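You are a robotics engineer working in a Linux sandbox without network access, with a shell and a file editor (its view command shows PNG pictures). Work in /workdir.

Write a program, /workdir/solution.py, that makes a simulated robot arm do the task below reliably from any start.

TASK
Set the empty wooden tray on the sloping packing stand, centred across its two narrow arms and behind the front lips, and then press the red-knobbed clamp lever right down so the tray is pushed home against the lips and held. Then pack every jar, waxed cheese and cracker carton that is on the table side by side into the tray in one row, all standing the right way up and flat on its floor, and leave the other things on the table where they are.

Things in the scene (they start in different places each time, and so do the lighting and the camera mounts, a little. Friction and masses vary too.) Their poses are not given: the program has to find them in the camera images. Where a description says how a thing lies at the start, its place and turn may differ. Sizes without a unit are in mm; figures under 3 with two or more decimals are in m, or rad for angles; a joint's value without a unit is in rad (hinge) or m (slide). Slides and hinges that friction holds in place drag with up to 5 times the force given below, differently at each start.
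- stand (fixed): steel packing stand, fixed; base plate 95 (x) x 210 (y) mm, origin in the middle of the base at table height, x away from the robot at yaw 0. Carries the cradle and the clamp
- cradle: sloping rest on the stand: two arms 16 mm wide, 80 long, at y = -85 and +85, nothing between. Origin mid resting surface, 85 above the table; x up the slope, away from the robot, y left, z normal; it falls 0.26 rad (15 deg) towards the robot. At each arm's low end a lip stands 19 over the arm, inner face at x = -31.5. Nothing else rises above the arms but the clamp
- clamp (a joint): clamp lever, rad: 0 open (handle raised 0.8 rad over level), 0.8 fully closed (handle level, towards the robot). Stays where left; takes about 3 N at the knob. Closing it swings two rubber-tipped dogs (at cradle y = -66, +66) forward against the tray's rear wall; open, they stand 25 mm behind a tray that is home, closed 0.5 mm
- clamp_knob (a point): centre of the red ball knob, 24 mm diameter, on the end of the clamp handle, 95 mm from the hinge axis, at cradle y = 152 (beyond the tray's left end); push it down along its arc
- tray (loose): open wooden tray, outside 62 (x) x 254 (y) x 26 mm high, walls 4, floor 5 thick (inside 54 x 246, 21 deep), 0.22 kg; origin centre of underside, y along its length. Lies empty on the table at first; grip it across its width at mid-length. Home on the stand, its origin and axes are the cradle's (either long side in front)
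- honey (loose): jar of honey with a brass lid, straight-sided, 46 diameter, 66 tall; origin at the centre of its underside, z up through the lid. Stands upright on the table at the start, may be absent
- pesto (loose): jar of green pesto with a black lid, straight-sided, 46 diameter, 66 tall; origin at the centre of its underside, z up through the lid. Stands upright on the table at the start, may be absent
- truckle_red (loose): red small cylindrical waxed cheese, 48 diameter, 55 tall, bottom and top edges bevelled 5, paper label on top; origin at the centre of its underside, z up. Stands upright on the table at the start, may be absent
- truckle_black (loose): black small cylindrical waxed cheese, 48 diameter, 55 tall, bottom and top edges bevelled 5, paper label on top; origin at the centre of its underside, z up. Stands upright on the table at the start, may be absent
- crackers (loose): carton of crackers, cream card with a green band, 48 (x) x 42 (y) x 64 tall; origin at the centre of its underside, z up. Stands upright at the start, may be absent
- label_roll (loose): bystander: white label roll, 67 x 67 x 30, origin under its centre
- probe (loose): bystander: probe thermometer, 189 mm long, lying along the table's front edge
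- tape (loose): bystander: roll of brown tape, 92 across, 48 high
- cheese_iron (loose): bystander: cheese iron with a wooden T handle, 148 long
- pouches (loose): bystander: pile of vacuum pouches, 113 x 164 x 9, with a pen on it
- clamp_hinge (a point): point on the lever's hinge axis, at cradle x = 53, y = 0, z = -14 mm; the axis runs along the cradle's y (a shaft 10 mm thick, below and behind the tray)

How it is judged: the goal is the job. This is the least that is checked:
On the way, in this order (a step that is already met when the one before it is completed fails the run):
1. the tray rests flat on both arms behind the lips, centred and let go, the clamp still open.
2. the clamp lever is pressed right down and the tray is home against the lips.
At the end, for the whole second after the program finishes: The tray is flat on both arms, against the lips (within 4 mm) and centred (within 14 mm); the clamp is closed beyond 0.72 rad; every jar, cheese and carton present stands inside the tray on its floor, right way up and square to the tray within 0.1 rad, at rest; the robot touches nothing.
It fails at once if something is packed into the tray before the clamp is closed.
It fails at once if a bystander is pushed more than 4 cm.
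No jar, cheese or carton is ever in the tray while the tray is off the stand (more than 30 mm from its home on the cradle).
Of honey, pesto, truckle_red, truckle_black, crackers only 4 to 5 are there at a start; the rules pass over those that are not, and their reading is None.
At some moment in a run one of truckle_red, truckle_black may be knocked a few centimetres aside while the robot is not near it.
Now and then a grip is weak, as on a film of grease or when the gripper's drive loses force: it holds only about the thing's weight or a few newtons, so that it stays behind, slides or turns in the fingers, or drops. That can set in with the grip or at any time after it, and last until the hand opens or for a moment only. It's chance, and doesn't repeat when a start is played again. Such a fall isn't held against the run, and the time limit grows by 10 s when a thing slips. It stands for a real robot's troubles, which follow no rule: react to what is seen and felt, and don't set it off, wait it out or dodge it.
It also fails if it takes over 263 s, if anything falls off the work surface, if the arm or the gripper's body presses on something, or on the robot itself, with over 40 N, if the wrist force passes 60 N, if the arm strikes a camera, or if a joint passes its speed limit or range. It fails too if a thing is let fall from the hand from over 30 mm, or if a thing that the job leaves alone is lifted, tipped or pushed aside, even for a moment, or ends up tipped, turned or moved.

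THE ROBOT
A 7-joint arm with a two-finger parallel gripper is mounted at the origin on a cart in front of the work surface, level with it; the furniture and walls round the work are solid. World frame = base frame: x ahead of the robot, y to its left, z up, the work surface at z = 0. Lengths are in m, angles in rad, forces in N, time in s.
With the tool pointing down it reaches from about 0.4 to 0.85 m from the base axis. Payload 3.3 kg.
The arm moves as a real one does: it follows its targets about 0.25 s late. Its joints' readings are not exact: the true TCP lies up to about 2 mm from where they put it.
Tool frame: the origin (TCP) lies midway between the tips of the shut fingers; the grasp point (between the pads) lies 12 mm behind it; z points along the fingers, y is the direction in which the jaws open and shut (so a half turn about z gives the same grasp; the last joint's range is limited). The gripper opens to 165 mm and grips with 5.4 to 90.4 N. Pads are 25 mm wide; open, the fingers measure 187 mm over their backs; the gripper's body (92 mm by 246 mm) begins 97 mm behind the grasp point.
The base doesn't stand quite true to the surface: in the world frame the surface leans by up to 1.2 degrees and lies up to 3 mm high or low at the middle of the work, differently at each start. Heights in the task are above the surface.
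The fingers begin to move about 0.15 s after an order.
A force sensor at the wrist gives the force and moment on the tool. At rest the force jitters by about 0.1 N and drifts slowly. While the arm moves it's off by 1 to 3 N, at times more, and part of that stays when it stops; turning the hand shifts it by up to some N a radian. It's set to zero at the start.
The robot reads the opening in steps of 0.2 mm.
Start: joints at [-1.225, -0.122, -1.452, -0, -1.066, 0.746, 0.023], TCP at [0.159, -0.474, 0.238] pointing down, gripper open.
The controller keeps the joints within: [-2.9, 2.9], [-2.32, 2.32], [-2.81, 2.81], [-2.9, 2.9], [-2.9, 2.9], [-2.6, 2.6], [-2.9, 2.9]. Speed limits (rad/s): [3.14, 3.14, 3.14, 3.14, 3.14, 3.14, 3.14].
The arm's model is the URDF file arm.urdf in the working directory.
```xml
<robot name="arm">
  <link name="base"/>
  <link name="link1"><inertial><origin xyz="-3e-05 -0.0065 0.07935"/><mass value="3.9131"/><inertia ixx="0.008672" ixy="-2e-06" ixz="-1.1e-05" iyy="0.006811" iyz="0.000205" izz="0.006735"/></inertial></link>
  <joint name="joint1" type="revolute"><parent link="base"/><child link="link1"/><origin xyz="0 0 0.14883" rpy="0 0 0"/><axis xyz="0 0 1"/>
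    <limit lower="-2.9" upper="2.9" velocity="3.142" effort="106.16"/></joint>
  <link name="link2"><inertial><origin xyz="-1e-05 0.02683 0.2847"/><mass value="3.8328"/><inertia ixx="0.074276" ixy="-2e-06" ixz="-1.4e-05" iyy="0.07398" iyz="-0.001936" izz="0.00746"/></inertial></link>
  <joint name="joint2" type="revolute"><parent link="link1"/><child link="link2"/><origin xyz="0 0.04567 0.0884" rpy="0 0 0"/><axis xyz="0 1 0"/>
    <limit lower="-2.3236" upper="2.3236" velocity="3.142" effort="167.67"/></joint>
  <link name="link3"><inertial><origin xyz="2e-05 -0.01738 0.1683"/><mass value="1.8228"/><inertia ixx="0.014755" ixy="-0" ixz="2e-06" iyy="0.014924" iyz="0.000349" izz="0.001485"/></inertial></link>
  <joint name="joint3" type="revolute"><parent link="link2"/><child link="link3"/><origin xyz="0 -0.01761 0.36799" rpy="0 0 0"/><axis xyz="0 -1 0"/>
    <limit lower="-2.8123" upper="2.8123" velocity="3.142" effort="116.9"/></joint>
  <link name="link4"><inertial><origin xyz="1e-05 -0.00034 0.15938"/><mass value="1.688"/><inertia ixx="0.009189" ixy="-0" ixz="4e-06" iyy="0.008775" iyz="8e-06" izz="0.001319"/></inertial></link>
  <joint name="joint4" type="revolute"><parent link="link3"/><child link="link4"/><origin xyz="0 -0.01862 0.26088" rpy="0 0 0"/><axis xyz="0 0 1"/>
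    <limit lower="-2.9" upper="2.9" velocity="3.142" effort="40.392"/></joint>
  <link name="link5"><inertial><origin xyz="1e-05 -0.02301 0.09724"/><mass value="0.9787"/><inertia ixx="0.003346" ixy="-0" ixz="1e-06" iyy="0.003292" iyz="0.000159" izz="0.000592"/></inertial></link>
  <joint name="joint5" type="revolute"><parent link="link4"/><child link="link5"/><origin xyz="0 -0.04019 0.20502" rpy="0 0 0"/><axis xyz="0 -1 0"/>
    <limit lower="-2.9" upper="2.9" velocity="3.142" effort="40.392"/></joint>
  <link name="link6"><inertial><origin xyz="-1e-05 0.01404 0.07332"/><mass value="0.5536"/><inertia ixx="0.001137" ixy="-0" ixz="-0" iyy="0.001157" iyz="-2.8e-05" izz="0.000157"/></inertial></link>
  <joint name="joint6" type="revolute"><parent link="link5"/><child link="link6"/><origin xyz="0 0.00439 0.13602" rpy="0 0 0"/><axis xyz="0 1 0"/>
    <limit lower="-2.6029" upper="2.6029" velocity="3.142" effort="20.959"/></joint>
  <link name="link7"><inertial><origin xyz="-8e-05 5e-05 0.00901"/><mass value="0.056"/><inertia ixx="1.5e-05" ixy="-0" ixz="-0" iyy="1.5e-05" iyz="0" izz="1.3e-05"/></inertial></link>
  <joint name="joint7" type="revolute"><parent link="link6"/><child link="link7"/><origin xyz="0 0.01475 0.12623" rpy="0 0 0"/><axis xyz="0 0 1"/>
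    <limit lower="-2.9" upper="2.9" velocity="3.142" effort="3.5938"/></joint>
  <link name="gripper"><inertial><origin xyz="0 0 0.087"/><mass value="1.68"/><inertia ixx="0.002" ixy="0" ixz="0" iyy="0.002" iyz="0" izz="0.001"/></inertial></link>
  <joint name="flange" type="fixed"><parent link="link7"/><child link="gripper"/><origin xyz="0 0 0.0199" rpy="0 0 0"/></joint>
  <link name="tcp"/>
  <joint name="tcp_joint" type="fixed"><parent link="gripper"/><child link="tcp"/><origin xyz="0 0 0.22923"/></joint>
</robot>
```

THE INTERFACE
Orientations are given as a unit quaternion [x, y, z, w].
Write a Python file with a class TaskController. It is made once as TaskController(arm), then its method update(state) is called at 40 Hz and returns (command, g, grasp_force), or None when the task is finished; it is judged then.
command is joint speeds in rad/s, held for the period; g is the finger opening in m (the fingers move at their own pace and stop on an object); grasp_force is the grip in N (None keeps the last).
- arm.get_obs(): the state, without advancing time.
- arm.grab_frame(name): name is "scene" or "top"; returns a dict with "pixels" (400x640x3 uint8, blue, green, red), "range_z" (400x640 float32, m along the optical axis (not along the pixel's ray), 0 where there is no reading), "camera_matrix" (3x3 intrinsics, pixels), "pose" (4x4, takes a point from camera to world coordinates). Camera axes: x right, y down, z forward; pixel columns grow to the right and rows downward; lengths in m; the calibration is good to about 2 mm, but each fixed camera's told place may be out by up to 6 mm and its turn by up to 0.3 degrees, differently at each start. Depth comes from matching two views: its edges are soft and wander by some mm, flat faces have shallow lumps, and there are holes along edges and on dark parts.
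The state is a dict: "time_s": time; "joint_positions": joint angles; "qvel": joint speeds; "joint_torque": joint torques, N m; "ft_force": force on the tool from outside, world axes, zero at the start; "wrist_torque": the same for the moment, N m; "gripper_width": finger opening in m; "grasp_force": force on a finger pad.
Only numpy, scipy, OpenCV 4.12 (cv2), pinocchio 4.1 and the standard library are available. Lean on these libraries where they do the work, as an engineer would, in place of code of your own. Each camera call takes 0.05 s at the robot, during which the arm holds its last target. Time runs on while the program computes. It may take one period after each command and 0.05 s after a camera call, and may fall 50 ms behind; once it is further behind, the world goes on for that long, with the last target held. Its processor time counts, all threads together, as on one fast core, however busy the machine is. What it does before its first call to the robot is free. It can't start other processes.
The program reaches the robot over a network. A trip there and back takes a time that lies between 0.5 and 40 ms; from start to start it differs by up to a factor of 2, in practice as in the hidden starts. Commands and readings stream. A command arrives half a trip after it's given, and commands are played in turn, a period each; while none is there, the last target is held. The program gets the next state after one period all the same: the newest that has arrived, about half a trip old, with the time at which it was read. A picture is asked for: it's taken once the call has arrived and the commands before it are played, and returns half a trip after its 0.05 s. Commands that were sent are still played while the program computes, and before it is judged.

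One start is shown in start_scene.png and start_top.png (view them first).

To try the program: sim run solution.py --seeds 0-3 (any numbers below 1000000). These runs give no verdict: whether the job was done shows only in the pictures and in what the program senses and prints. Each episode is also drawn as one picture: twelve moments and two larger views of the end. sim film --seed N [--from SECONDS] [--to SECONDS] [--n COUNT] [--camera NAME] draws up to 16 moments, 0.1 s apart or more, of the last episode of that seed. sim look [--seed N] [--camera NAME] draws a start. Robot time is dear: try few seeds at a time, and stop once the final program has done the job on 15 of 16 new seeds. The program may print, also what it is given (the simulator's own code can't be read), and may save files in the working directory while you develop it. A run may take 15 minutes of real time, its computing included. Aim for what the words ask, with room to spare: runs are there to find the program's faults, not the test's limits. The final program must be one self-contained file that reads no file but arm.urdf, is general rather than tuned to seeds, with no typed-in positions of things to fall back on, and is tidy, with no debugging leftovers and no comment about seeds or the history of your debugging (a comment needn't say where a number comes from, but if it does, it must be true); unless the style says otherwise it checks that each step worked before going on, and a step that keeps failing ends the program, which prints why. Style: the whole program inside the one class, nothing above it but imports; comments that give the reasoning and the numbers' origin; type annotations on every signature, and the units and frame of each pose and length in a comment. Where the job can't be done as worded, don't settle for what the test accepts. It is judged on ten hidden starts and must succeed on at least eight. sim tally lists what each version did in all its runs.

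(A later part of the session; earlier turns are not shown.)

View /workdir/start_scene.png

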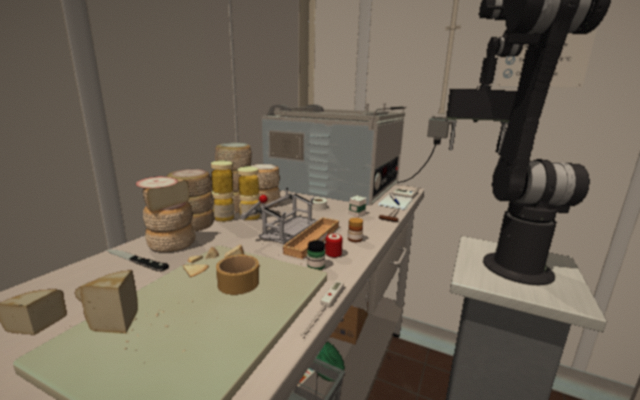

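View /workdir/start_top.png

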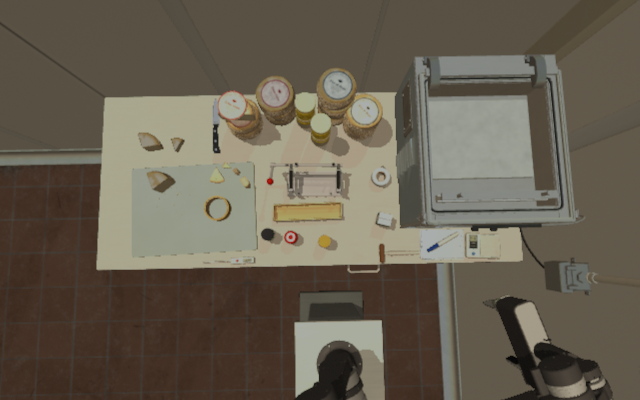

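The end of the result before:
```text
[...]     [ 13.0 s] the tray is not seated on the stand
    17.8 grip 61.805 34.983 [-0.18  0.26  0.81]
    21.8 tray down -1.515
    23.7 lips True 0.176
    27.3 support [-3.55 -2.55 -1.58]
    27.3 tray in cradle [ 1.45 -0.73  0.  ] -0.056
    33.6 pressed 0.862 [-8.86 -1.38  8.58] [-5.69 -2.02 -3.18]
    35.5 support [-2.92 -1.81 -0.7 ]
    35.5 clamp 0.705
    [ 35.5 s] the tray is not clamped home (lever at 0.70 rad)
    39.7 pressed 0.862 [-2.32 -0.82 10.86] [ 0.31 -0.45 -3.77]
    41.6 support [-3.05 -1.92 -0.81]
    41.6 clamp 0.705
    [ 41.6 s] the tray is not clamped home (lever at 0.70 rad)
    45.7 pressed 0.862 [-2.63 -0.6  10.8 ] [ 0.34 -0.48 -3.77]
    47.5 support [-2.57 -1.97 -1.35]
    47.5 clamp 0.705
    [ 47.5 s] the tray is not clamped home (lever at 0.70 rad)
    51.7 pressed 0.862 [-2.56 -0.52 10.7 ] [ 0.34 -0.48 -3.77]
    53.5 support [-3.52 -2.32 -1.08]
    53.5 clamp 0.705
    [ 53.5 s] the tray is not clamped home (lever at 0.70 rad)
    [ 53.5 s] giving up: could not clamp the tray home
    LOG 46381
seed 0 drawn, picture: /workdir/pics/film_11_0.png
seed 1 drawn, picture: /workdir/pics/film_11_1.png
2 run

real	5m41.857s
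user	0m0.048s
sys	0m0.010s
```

View /workdir/pics/film_11_0.png

```bash
cd /workdir; ls -la data; cat > lg.py <<'E'
import pickle,numpy as np,sys
np.set_printoptions(precision=1,suppress=True,linewidth=200)
d=pickle.load(open(f'data/r{sys.argv[1]}.pkl','rb'));L=np.array(d['log'])
for l in L[(L[:,0]>float(sys.argv[2]))&(L[:,0]<float(sys.argv[3]))][::int(sys.argv[4])]: print('%.2f'%l[0],l[1:4]*1e3,(l[4:7]-l[1:4])*1e3,l[7:10],'w%.1f g%.1f'%(l[10]*1e3,l[11]),l[20:23]*1e3)
E
python3 lg.py 46381 8.6 10.4 2; python3 lg.py 46381 29.5 34.2 5;python3 lg.py 46381 20.5 25 5
cat > v7.py <<'E'
import pickle,numpy as np,cv2
d=pickle.load(open('data/r46381.pkl','rb'))
S=[f for t,n,f in d['frames'] if n=='scene'];T=[f for t,n,f in d['frames'] if n=='top']
r=lambda a:cv2.resize(a,None,fx=7,fy=7,interpolation=cv2.INTER_CUBIC)
cv2.imwrite('pics/t.png',np.vstack([np.hstack([r(f['pixels'][170:245,235:355]) for f in (S[0],S[-1])]),np.hstack([r(f['pixels'][130:205,255:375]) for f in (T[0],T[-1])])]))
E
python3 v7.py
```

View /workdir/pics/t.png

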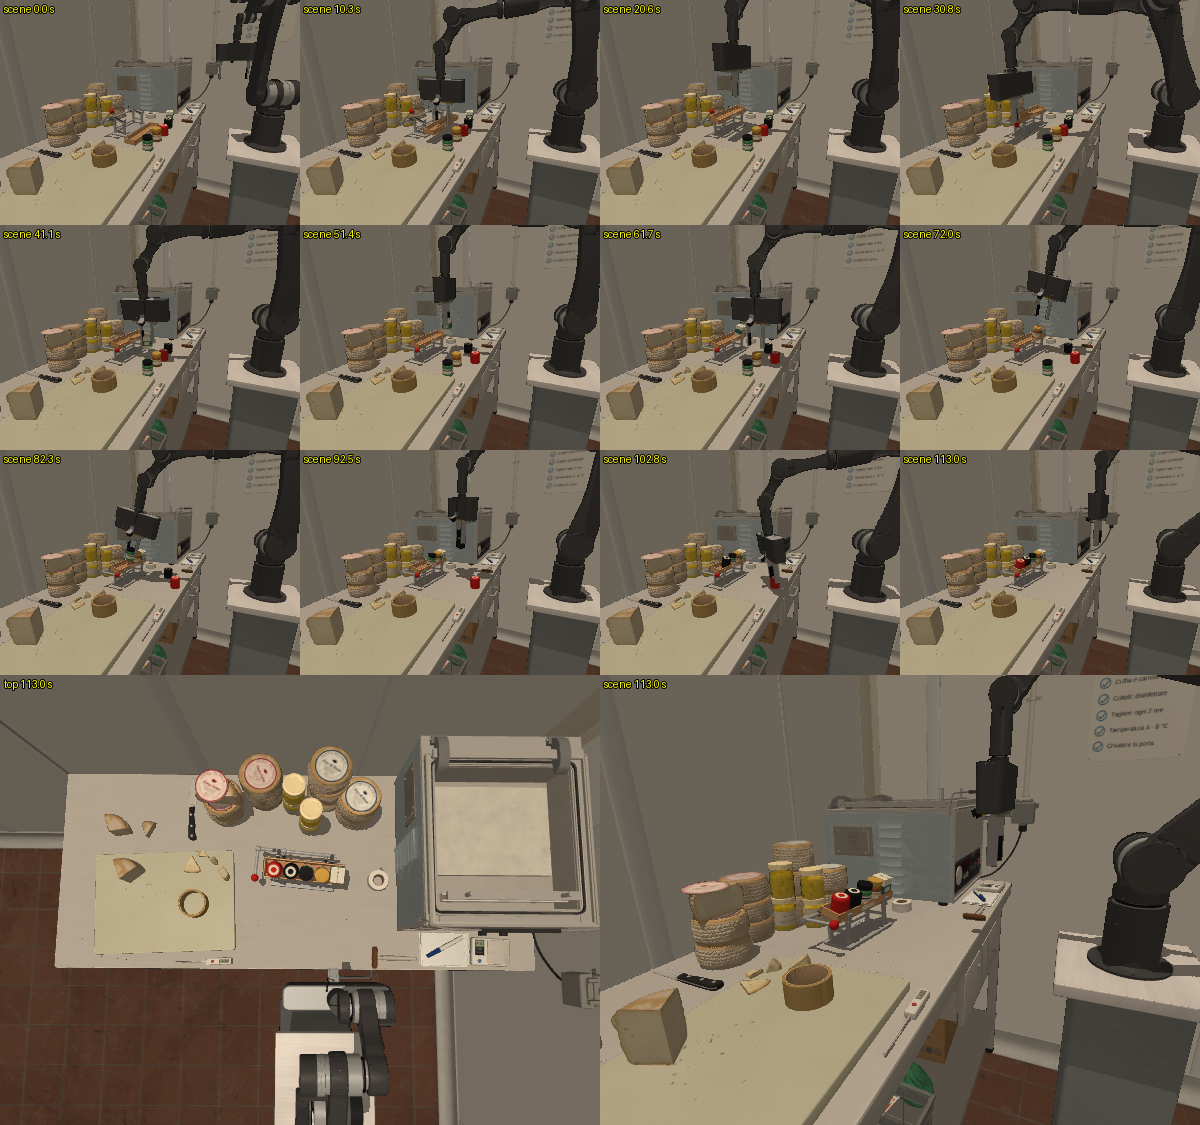

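```text
total 257372
drwxr-xr-x 2 agent agent     4096 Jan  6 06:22 .
drwxr-xr-x 4 agent agent     4096 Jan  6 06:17 ..
-rw-r--r-- 1 agent agent 25699028 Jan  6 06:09 exp1.pkl
-rw-r--r-- 1 agent agent 67108864 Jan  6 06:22 r19060.pkl
-rw-r--r-- 1 agent agent 56007398 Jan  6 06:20 r46381.pkl
-rw-r--r-- 1 agent agent 14339715 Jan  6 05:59 s0.pkl
-rw-r--r-- 1 agent agent 14339715 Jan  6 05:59 s1.pkl
-rw-r--r-- 1 agent agent 14339715 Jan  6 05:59 s2.pkl
-rw-r--r-- 1 agent agent 14339715 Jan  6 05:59 s3.pkl
-rw-r--r-- 1 agent agent 14339715 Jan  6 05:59 s4.pkl
-rw-r--r-- 1 agent agent 14339715 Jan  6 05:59 s5.pkl
-rw-r--r-- 1 agent agent 14339715 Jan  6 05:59 s6.pkl
-rw-r--r-- 1 agent agent 14339715 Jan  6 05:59 s7.pkl
8.62 [578.3  46.4  11.3] [ 0.4 -0.3 -1.3] [-5.7 10.4 -0. ] w79.9 g0.0 [  23.4    7.8 -135. ]
8.68 [578.3  46.4  10.7] [ 0.3 -0.3 -0.7] [-6.  10.3 -0.1] w79.9 g0.0 [  20.9    1.6 -135.2]
8.72 [578.4  46.4  10.3] [ 0.3 -0.3 -0.3] [-5.8 10.3  0. ] w79.9 g0.0 [  28.7    1.6 -132. ]
8.78 [578.4  46.4  10. ] [ 0.2 -0.3  0. ] [-5.9 10.3 -0. ] w79.9 g0.0 [  20.7    7.9 -130.2]
8.82 [578.5  46.4   9.8] [ 0.2 -0.3  0.2] [-5.9 10.2  0.1] w79.9 g0.0 [  19.    11.2 -131.3]
8.88 [578.5  46.4   9.7] [ 0.2 -0.3  0.3] [-5.9 10.2  0.2] w79.9 g0.0 [  25.3    7.4 -130.2]
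8.93 [578.5  46.4   9.6] [ 0.2 -0.3  0.4] [-6.1 10.3  0.1] w79.9 g0.0 [  26.7    2.  -131.6]
8.97 [578.5  46.4   9.6] [ 0.2 -0.3  0.4] [-6.  10.3  0.1] w79.9 g0.0 [  27.6    4.3 -138.5]
9.03 [578.5  46.4   9.5] [ 0.2 -0.3  0.5] [-6.  10.3  0.2] w74.3 g0.0 [  27.    -3.1 -135. ]
9.07 [578.5  46.4   9.5] [ 0.2 -0.3  0.5] [-6.1 10.2  0.2] w63.7 g0.0 [  25.3    4.8 -131.5]
9.12 [578.5  46.4   9.5] [ 0.2 -0.3  0.5] [-6.  10.3  0.8] w61.8 g35.0 [  14.3   57.  -132.2]
9.18 [578.5  46.4   9.5] [ 0.2 -0.3  0.5] [-5.8 10.2  1.2] w61.8 g35.0 [  -7.4   95.5 -128.8]
9.22 [578.5  46.4   9.5] [ 0.2 -0.3  0.5] [-5.8 10.2  1.3] w61.8 g35.0 [   2.7  100.2 -127.5]
9.28 [578.5  46.4   9.5] [ 0.2 -0.3  0.5] [-5.9 10.2  1.2] w61.8 g35.0 [  -4.8   97.9 -130.5]
9.32 [578.5  46.4   9.5] [ 0.2 -0.3  0.5] [-5.9 10.3  0.4] w62.0 g10.7 [   2.2   50.2 -137.9]
9.38 [578.5  46.4   9.5] [ 0.2 -0.3  0.5] [-5.9 10.   0.5] w62.0 g8.0 [   0.6   59.  -128.7]
9.43 [578.5  46.4   9.5] [ 0.2 -0.3  0.5] [-5.9 10.3  0.4] w62.0 g7.8 [   4.4   64.8 -135.4]
9.47 [578.5  46.4   9.5] [ 0.2 -0.3  0.5] [-5.9 10.3  0.7] w62.0 g7.7 [   7.4   71.6 -131.4]
9.53 [578.5  46.4   9.4] [ 0.2 -0.3  0.6] [-5.9 10.2  0.9] w62.0 g7.7 [  23.4   64.1 -127.5]
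9.57 [578.5  46.4   9.4] [ 0.2 -0.3  0.6] [-5.8 10.3  1. ] w62.0 g7.7 [  15.9   68.2 -130.3]
9.62 [578.5  46.4   9.4] [ 0.2 -0.3  0.6] [-5.8 10.3  1.1] w62.0 g7.7 [  12.6   53.1 -135.6]
9.68 [578.5  46.4   9.4] [ 0.2 -0.3  1. ] [-5.7 10.4  1. ] w62.0 g7.7 [  18.8   56.1 -132.3]
9.72 [578.5  46.4   9.4] [ 0.2 -0.3  2.6] [-5.7 10.2  1. ] w62.0 g7.7 [   9.8   42.8 -135.5]
9.78 [578.5  46.4   9.4] [ 0.2 -0.3  5.6] [-5.8 10.4  1. ] w62.0 g7.7 [  15.2   55.  -131.2]
9.82 [578.5  46.4   9.4] [ 0.2 -0.3 10.3] [-5.8 10.3  0.9] w62.0 g7.7 [  13.8   47.9 -134.8]
9.88 [578.5  46.4   9.4] [ 0.2 -0.3 16.8] [-5.8 10.4  1. ] w62.0 g7.7 [  10.8   51.1 -129. ]
9.93 [578.5  46.4   9.4] [ 0.2 -0.3 24.9] [-5.7 10.3 -0.6] w62.0 g7.7 [   0.8   19.9 -126.3]
9.97 [578.4  46.4  10.5] [ 0.3 -0.3 33.3] [-4.8 10.4 -2.3] w62.0 g7.7 [  36.3 -162.8 -136.9]
10.03 [577.7  46.4  13.7] [ 1.  -0.3 40.6] [-5.7 10.2 -2. ] w62.0 g7.7 [  32.2  -25.2 -127.1]
10.07 [577.3  46.4  19. ] [ 1.3 -0.3 46.5] [-5.2 10.3 -1.8] w61.8 g7.7 [  23.6  -10.7 -128.7]
10.12 [577.3  46.5  25.9] [ 1.3 -0.4 51. ] [-5.4 10.1 -0.8] w58.3 g0.0 [  24.7   16.5 -121.5]
10.18 [577.3  46.5  34.3] [ 1.3 -0.4 53.6] [-5.8 10.7 -0.2] w31.7 g0.0 [  31.8    3.4 -123.4]
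10.22 [577.5  46.6  43.8] [ 1.2 -0.5 44.1] [-5.5 10.1  0.1] w11.5 g0.0 [  34.9    3.8 -135.4]
10.28 [577.8  46.7  53.9] [ 0.8 -0.6 34. ] [-5.5  9.2  0.7] w4.0 g0.0 [  23.8    3.5 -140.1]
10.32 [578.7  46.8  63.5] [-0.  -0.7 24.4] [-5.   9.4  1.6] w1.4 g0.0 [  21.5    0.8 -131.5]
10.38 [579.7  47.   71.3] [-1.1 -0.9 16.6] [-5.3 10.1  1.7] w2.8 g0.0 [  26.7   -3.2 -131.7]
29.51 [661.1 208.8 174.8] [ 1.  -0.2 -0.4] [ 2.   7.3 -0.1] w0.5 g0.0 [  29.   -30.9 -132.2]
29.63 [661.5 208.8 174.4] [ 0.2 -0.1 -3.8] [2.2 7.1 0.1] w0.5 g0.0 [  26.4  -24.7 -121.9]
29.76 [662.  208.8 173. ] [-0.5 -0.2 -7.1] [1.9 7.2 0.6] w0.5 g0.0 [  18.4  -28.1 -121.5]
29.88 [662.1 208.7 168.3] [-3.  -0.3 -4.9] [2.2 7.3 0.2] w0.5 g0.0 [  26.6  -25.9 -129.5]
30.01 [661.2 208.3 163.4] [-4.6 -0.2 -2.6] [ 2.4  7.4 -0.2] w0.5 g0.0 [  32.9  -31.8 -127.2]
30.13 [659.6 207.7 161.1] [-5.2  0.3 -3.1] [ 2.1  7.3 -0.2] w0.5 g0.0 [  23.2  -23.7 -120.6]
30.26 [657.4 207.1 159.4] [-5.1  0.7 -4.2] [1.9 7.2 0.1] w0.5 g0.0 [  17.6  -15.9 -127.6]
30.38 [655.3 207.1 157.2] [-5.2  0.5 -4.9] [2.1 7.4 0.2] w0.5 g0.0 [  20.1  -17.7 -123.1]
30.51 [654.8 207.1 156.3] [-6.6  0.3 -6.9] [2.6 6.8 7.7] w0.5 g4.0 [ -72.8  -94.9 -127.2]
30.63 [653.7 207.  155.2] [-7.4  0.3 -8.9] [2.6 6.7 9.2] w0.5 g4.3 [ -41.1  -67.6 -119.5]
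30.76 [651.2 206.8 152.4] [-6.6  0.4 -9.2] [1.5 6.9 8.7] w0.5 g4.4 [ -51.2   44.2 -124.7]
30.88 [648.6 206.5 149.3] [-5.6  0.5 -9.3] [0.9 6.6 9.6] w0.5 g4.6 [-112.9  237.8 -124.5]
31.01 [646.1 206.3 146.2] [-4.6  0.6 -9.4] [0.2 6.1 9.5] w0.5 g4.8 [-168.1  433.5 -120.9]
31.13 [643.7 206.1 142.9] [-3.6  0.8 -9.4] [-0.4  6.1  9.7] w0.5 g4.9 [-233.7  615.3 -116. ]
31.26 [641.4 205.9 139.6] [-2.6  0.9 -9.4] [-1.2  6.  10.3] w0.5 g5.0 [-292.6  798.5 -128.8]
31.38 [639.3 205.6 136.1] [-1.6  1.  -9.3] [-2.3  5.8 10.6] w0.5 g5.0 [-301.2  977.4 -116.5]
31.51 [637.3 205.4 132.7] [-0.6  1.2 -9.3] [-3.1  6.1 10.5] w0.5 g5.1 [-250.2 1190.6 -118.7]
31.63 [635.4 205.2 129.1] [ 0.4  1.3 -9.2] [-3.4  6.2 10.1] w0.5 g5.1 [-236.  1372.5 -123.9]
31.76 [633.7 205.1 125.5] [ 1.3  1.5 -9. ] [-4.3  6.2 10.4] w0.5 g5.1 [-200.  1539.7 -116. ]
31.88 [632.2 204.9 121.8] [ 2.3  1.6 -8.9] [-5.   6.2 10.2] w0.5 g5.1 [-172.7 1709.6 -114.7]
32.01 [630.8 204.7 118.1] [ 3.2  1.7 -8.7] [-5.9  6.2  9.9] w0.5 g5.0 [-162.4 1861.7 -126.6]
32.13 [629.6 204.6 114.4] [ 4.   1.9 -8.5] [-6.   6.3  9.5] w0.5 g5.0 [-169.5 1983.8 -118.5]
32.26 [628.6 204.5 110.6] [ 4.9  2.  -6.4] [-7.   6.4  9.3] w0.5 g4.8 [-129.4 2078.7 -119.8]
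32.38 [627.8 204.4 107.3] [ 5.6  2.1 -4.3] [-6.7  6.8  8.7] w0.5 g4.6 [-120.6 2128.6 -112.7]
32.51 [627.4 204.3 105.2] [ 6.   2.1 -3.3] [-6.8  6.5  8.8] w0.5 g4.5 [-121.8 2156.7 -119.4]
32.63 [627.2 204.3 103.6] [ 6.2  2.2 -2.9] [-7.   6.5  8.5] w0.5 g4.4 [-135.6 2183.5 -117.9]
32.76 [627.1 204.3 102.3] [ 6.2  2.2 -2.8] [-7.1  6.5  8.8] w0.5 g4.3 [-147.7 2166.8 -115.9]
32.88 [626.9 204.3 101.1] [ 6.4  2.2 -2.8] [-6.9  6.6  8.3] w0.5 g4.2 [-123.8 2116.3 -121.3]
33.01 [627.  204.3 100. ] [ 6.3  2.2 -2.9] [-7.2  6.7  8.4] w0.5 g4.2 [-133.6 2169.9 -113.2]
33.13 [627.2 204.4  98.9] [ 6.2  2.2 -3. ] [-6.8  6.   8.1] w0.5 g4.1 [-220.4 2105.2 -118.6]
33.26 [627.  204.3  97.9] [ 6.4  2.2 -3.2] [-6.7  6.4  8.3] w0.5 g4.1 [-159.5 2165.2 -116.9]
33.38 [627.2 204.4  96.9] [ 6.2  2.2 -3.4] [-6.5  6.   7.6] w0.5 g3.9 [-234.4 1980.7 -118. ]
33.51 [627.7 204.5  96. ] [ 5.8  2.1 -3.7] [-6.2  5.7  7.7] w0.5 g3.9 [-313.3 1962.4 -131.1]
33.63 [627.6 204.5  95.1] [ 5.9  2.1 -2.7] [-6.4  5.8  8.8] w0.5 g4.7 [-270.4 2035.1 -125.2]
33.76 [627.6 204.5  95. ] [5.9 2.1 6. ] [-7.3  5.8 11.4] w0.5 g5.8 [-309.3 2257.9 -133.2]
33.88 [627.8 204.5  95.2] [ 5.7  2.  34.6] [-6.8  5.3  4.9] w0.5 g3.1 [-328.  1716.6 -127.1]
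34.01 [634.9 206.8 106.3] [-1.4 -0.2 62.9] [ 2.5  6.7 -1.9] w0.5 g0.0 [  29.9  -78.2 -123.8]
34.13 [633.7 206.7 132.3] [-2.4 -1.5 67.3] [ 0.9  6.3 -1. ] w0.5 g0.0 [ -32.7   80.4 -124.4]
20.51 [687.1  58.6 124.1] [-0.  -0.1  0.2] [-6.8 10.2 -2.8] w61.8 g35.0 [ -16.1  569.  -132.3]
20.63 [687.   58.6 123.7] [ 0.6  0.  -2. ] [-7.  10.  -2.7] w61.8 g35.0 [ -17.7  569.3 -132.8]
20.76 [687.3  58.7 123. ] [ 1.3  0.  -5. ] [-7.1  9.9 -2.5] w61.8 g35.0 [ -19.9  566.5 -133.2]
20.88 [687.8  58.8 120.7] [ 1.8  0.  -6.3] [-7.4  9.6 -2.7] w61.8 g35.0 [ -14.7  563.9 -129.7]
21.01 [688.5  58.9 117.4] [ 2.1  0.1 -6.6] [-6.9 10.4 -2.6] w61.8 g35.0 [ -17.9  574.3 -131.9]
21.13 [689.4  59.  113.9] [ 2.2  0.1 -6.7] [-7.2 10.3 -2.8] w61.8 g35.0 [ -21.4  567.4 -138.8]
21.26 [690.3  59.1 110.4] [ 2.2  0.1 -6.8] [-7.1 10.3 -2.9] w61.8 g35.0 [ -16.6  566.6 -130.7]
21.38 [691.3  59.2 106.8] [ 2.2  0.1 -6.9] [-7.1  9.8 -2.8] w61.8 g35.0 [ -19.4  563.9 -138.1]
21.51 [692.3  59.3 103.2] [ 2.2  0.1 -6.9] [-7.3 10.1 -3.1] w61.8 g35.0 [ -27.4  564.2 -131.7]
21.63 [693.2  59.4  99.6] [ 2.   0.1 -6.1] [-6.8  9.9 -2.7] w61.8 g35.0 [ -15.3  565.3 -129.4]
21.76 [694.1  59.4  96.3] [ 1.6  0.1 -4.7] [-7.1 10.7 -2.6] w61.8 g35.0 [  12.4  599.7 -122.5]
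21.88 [694.3  59.6  95.7] [-0.5 -0.1  0.3] [-14.5  10.4  10.9] w61.8 g35.0 [-281.6 1627.5 -157.9]
22.01 [694.3  59.6  95.7] [-3.6 -0.5  1.6] [-14.4  10.3  10.8] w61.8 g35.0 [-306.9 1627.3 -166.6]
22.13 [694.3  59.5  95.8] [-4.3 -0.6  1.9] [-6.9 10.8  2. ] w61.8 g35.0 [-262.3  413.7 -199.4]
22.26 [693.1  59.4  95.9] [-3.1 -0.5  1.8] [-6.3 10.3 -0.3] w61.8 g35.0 [-220.8  322.8  -72.5]
22.38 [691.7  59.3  95.7] [-1.7 -0.4  1.9] [-6.5 10.  -1.6] w61.8 g35.0 [ -99.3  426.5 -110.7]
22.51 [689.9  59.2  95.4] [ 0.1 -0.2  2.3] [-7.1  9.9 -2.7] w61.8 g35.0 [ -20.6  582.1 -129. ]
22.63 [689.6  59.2  95.9] [-0.8 -0.3  1.4] [-7.  10.  -2.6] w61.8 g35.0 [ -23.3  557.4 -131.5]
22.76 [689.3  59.1  96.4] [-1.7 -0.4  0.6] [-6.9 10.1 -2.5] w61.8 g35.0 [ -18.6  562.7 -132.4]
22.88 [688.3  59.1  96.4] [-1.9 -0.4  0.2] [-6.9 10.3 -2.7] w61.8 g35.0 [ -13.8  560.4 -129.5]
23.01 [686.9  58.9  96.2] [-1.7 -0.4  0.2] [-6.8 10.2 -2.5] w61.8 g35.0 [ -16.8  565.3 -135.2]
23.13 [685.4  58.8  95.8] [-1.5 -0.4  0.2] [-7.1 10.2 -2.9] w61.8 g35.0 [ -19.2  562.3 -138.3]
23.26 [684.5  58.7  95.7] [-1.8 -0.4  0. ] [-5.7 10.3 -2.7] w61.8 g35.0 [  1.2 286.3 -28.7]
23.38 [684.4  58.7  96. ] [-2.9 -0.5 -0.6] [-4.7 10.4 -2.6] w61.8 g35.0 [46.4 40.7 55.7]
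23.51 [684.4  58.7  96.2] [-4.  -0.6 -1.1] [-3.4 10.7 -2.5] w61.8 g35.0 [ 109.6 -281.2  111.9]
23.63 [684.3  58.7  96.3] [-5.2 -0.7 -1.5] [-3.7 10.9 -1.9] w61.8 g35.0 [ 126.8 -274.5  143.6]
23.76 [684.3  58.6  96.5] [ 0.8  0.1 -0.3] [-1.6 11.1 -2.1] w61.8 g35.0 [ 152.9 -746.2  180.9]
23.88 [684.3  58.6  96.5] [ 3.   0.1 -0.6] [-3.  11.  -1.3] w61.8 g35.0 [ 118.3 -444.7  178.2]
24.01 [684.5  58.5  95.7] [ 3.4  0.3 -1.2] [-3.7 10.9 -1.2] w61.8 g35.0 [ -33.  -258.6  148.6]
24.13 [684.9  58.4  94.7] [ 3.2  0.4 -0.7] [-5.  10.4 -1.4] w61.8 g35.0 [-57.4 -31.6  67.8]
24.26 [685.3  58.5  93.6] [2.7 0.3 0.4] [-7.7 11.8  1.3] w61.8 g35.0 [ 77.9 390.1 -25.1]
24.38 [685.4  58.5  93.4] [2.6 0.3 0.6] [-10.8  12.2   3.7] w61.8 g35.0 [105.7 896.8 -59.3]
24.51 [685.4  58.5  93.4] [2.6 0.3 0.6] [-12.7  12.1   5.4] w61.8 g35.0 [  86.5 1238.9  -68.5]
24.63 [685.9  58.4  93.4] [2.2 0.3 0.7] [-6.2 10.5 -0.8] w63.7 g0.0 [  18.9  338.3 -135.3]
24.76 [686.2  57.8  92.7] [1.8 1.  1.3] [-6.9 10.2 -0.6] w78.3 g0.0 [  -8.4  419.1 -126.6]
24.88 [686.9  57.8  92.7] [1.2 1.  1.3] [-6.9 10.1 -0.4] w79.7 g0.0 [   1.7  413.9 -132.4]
```

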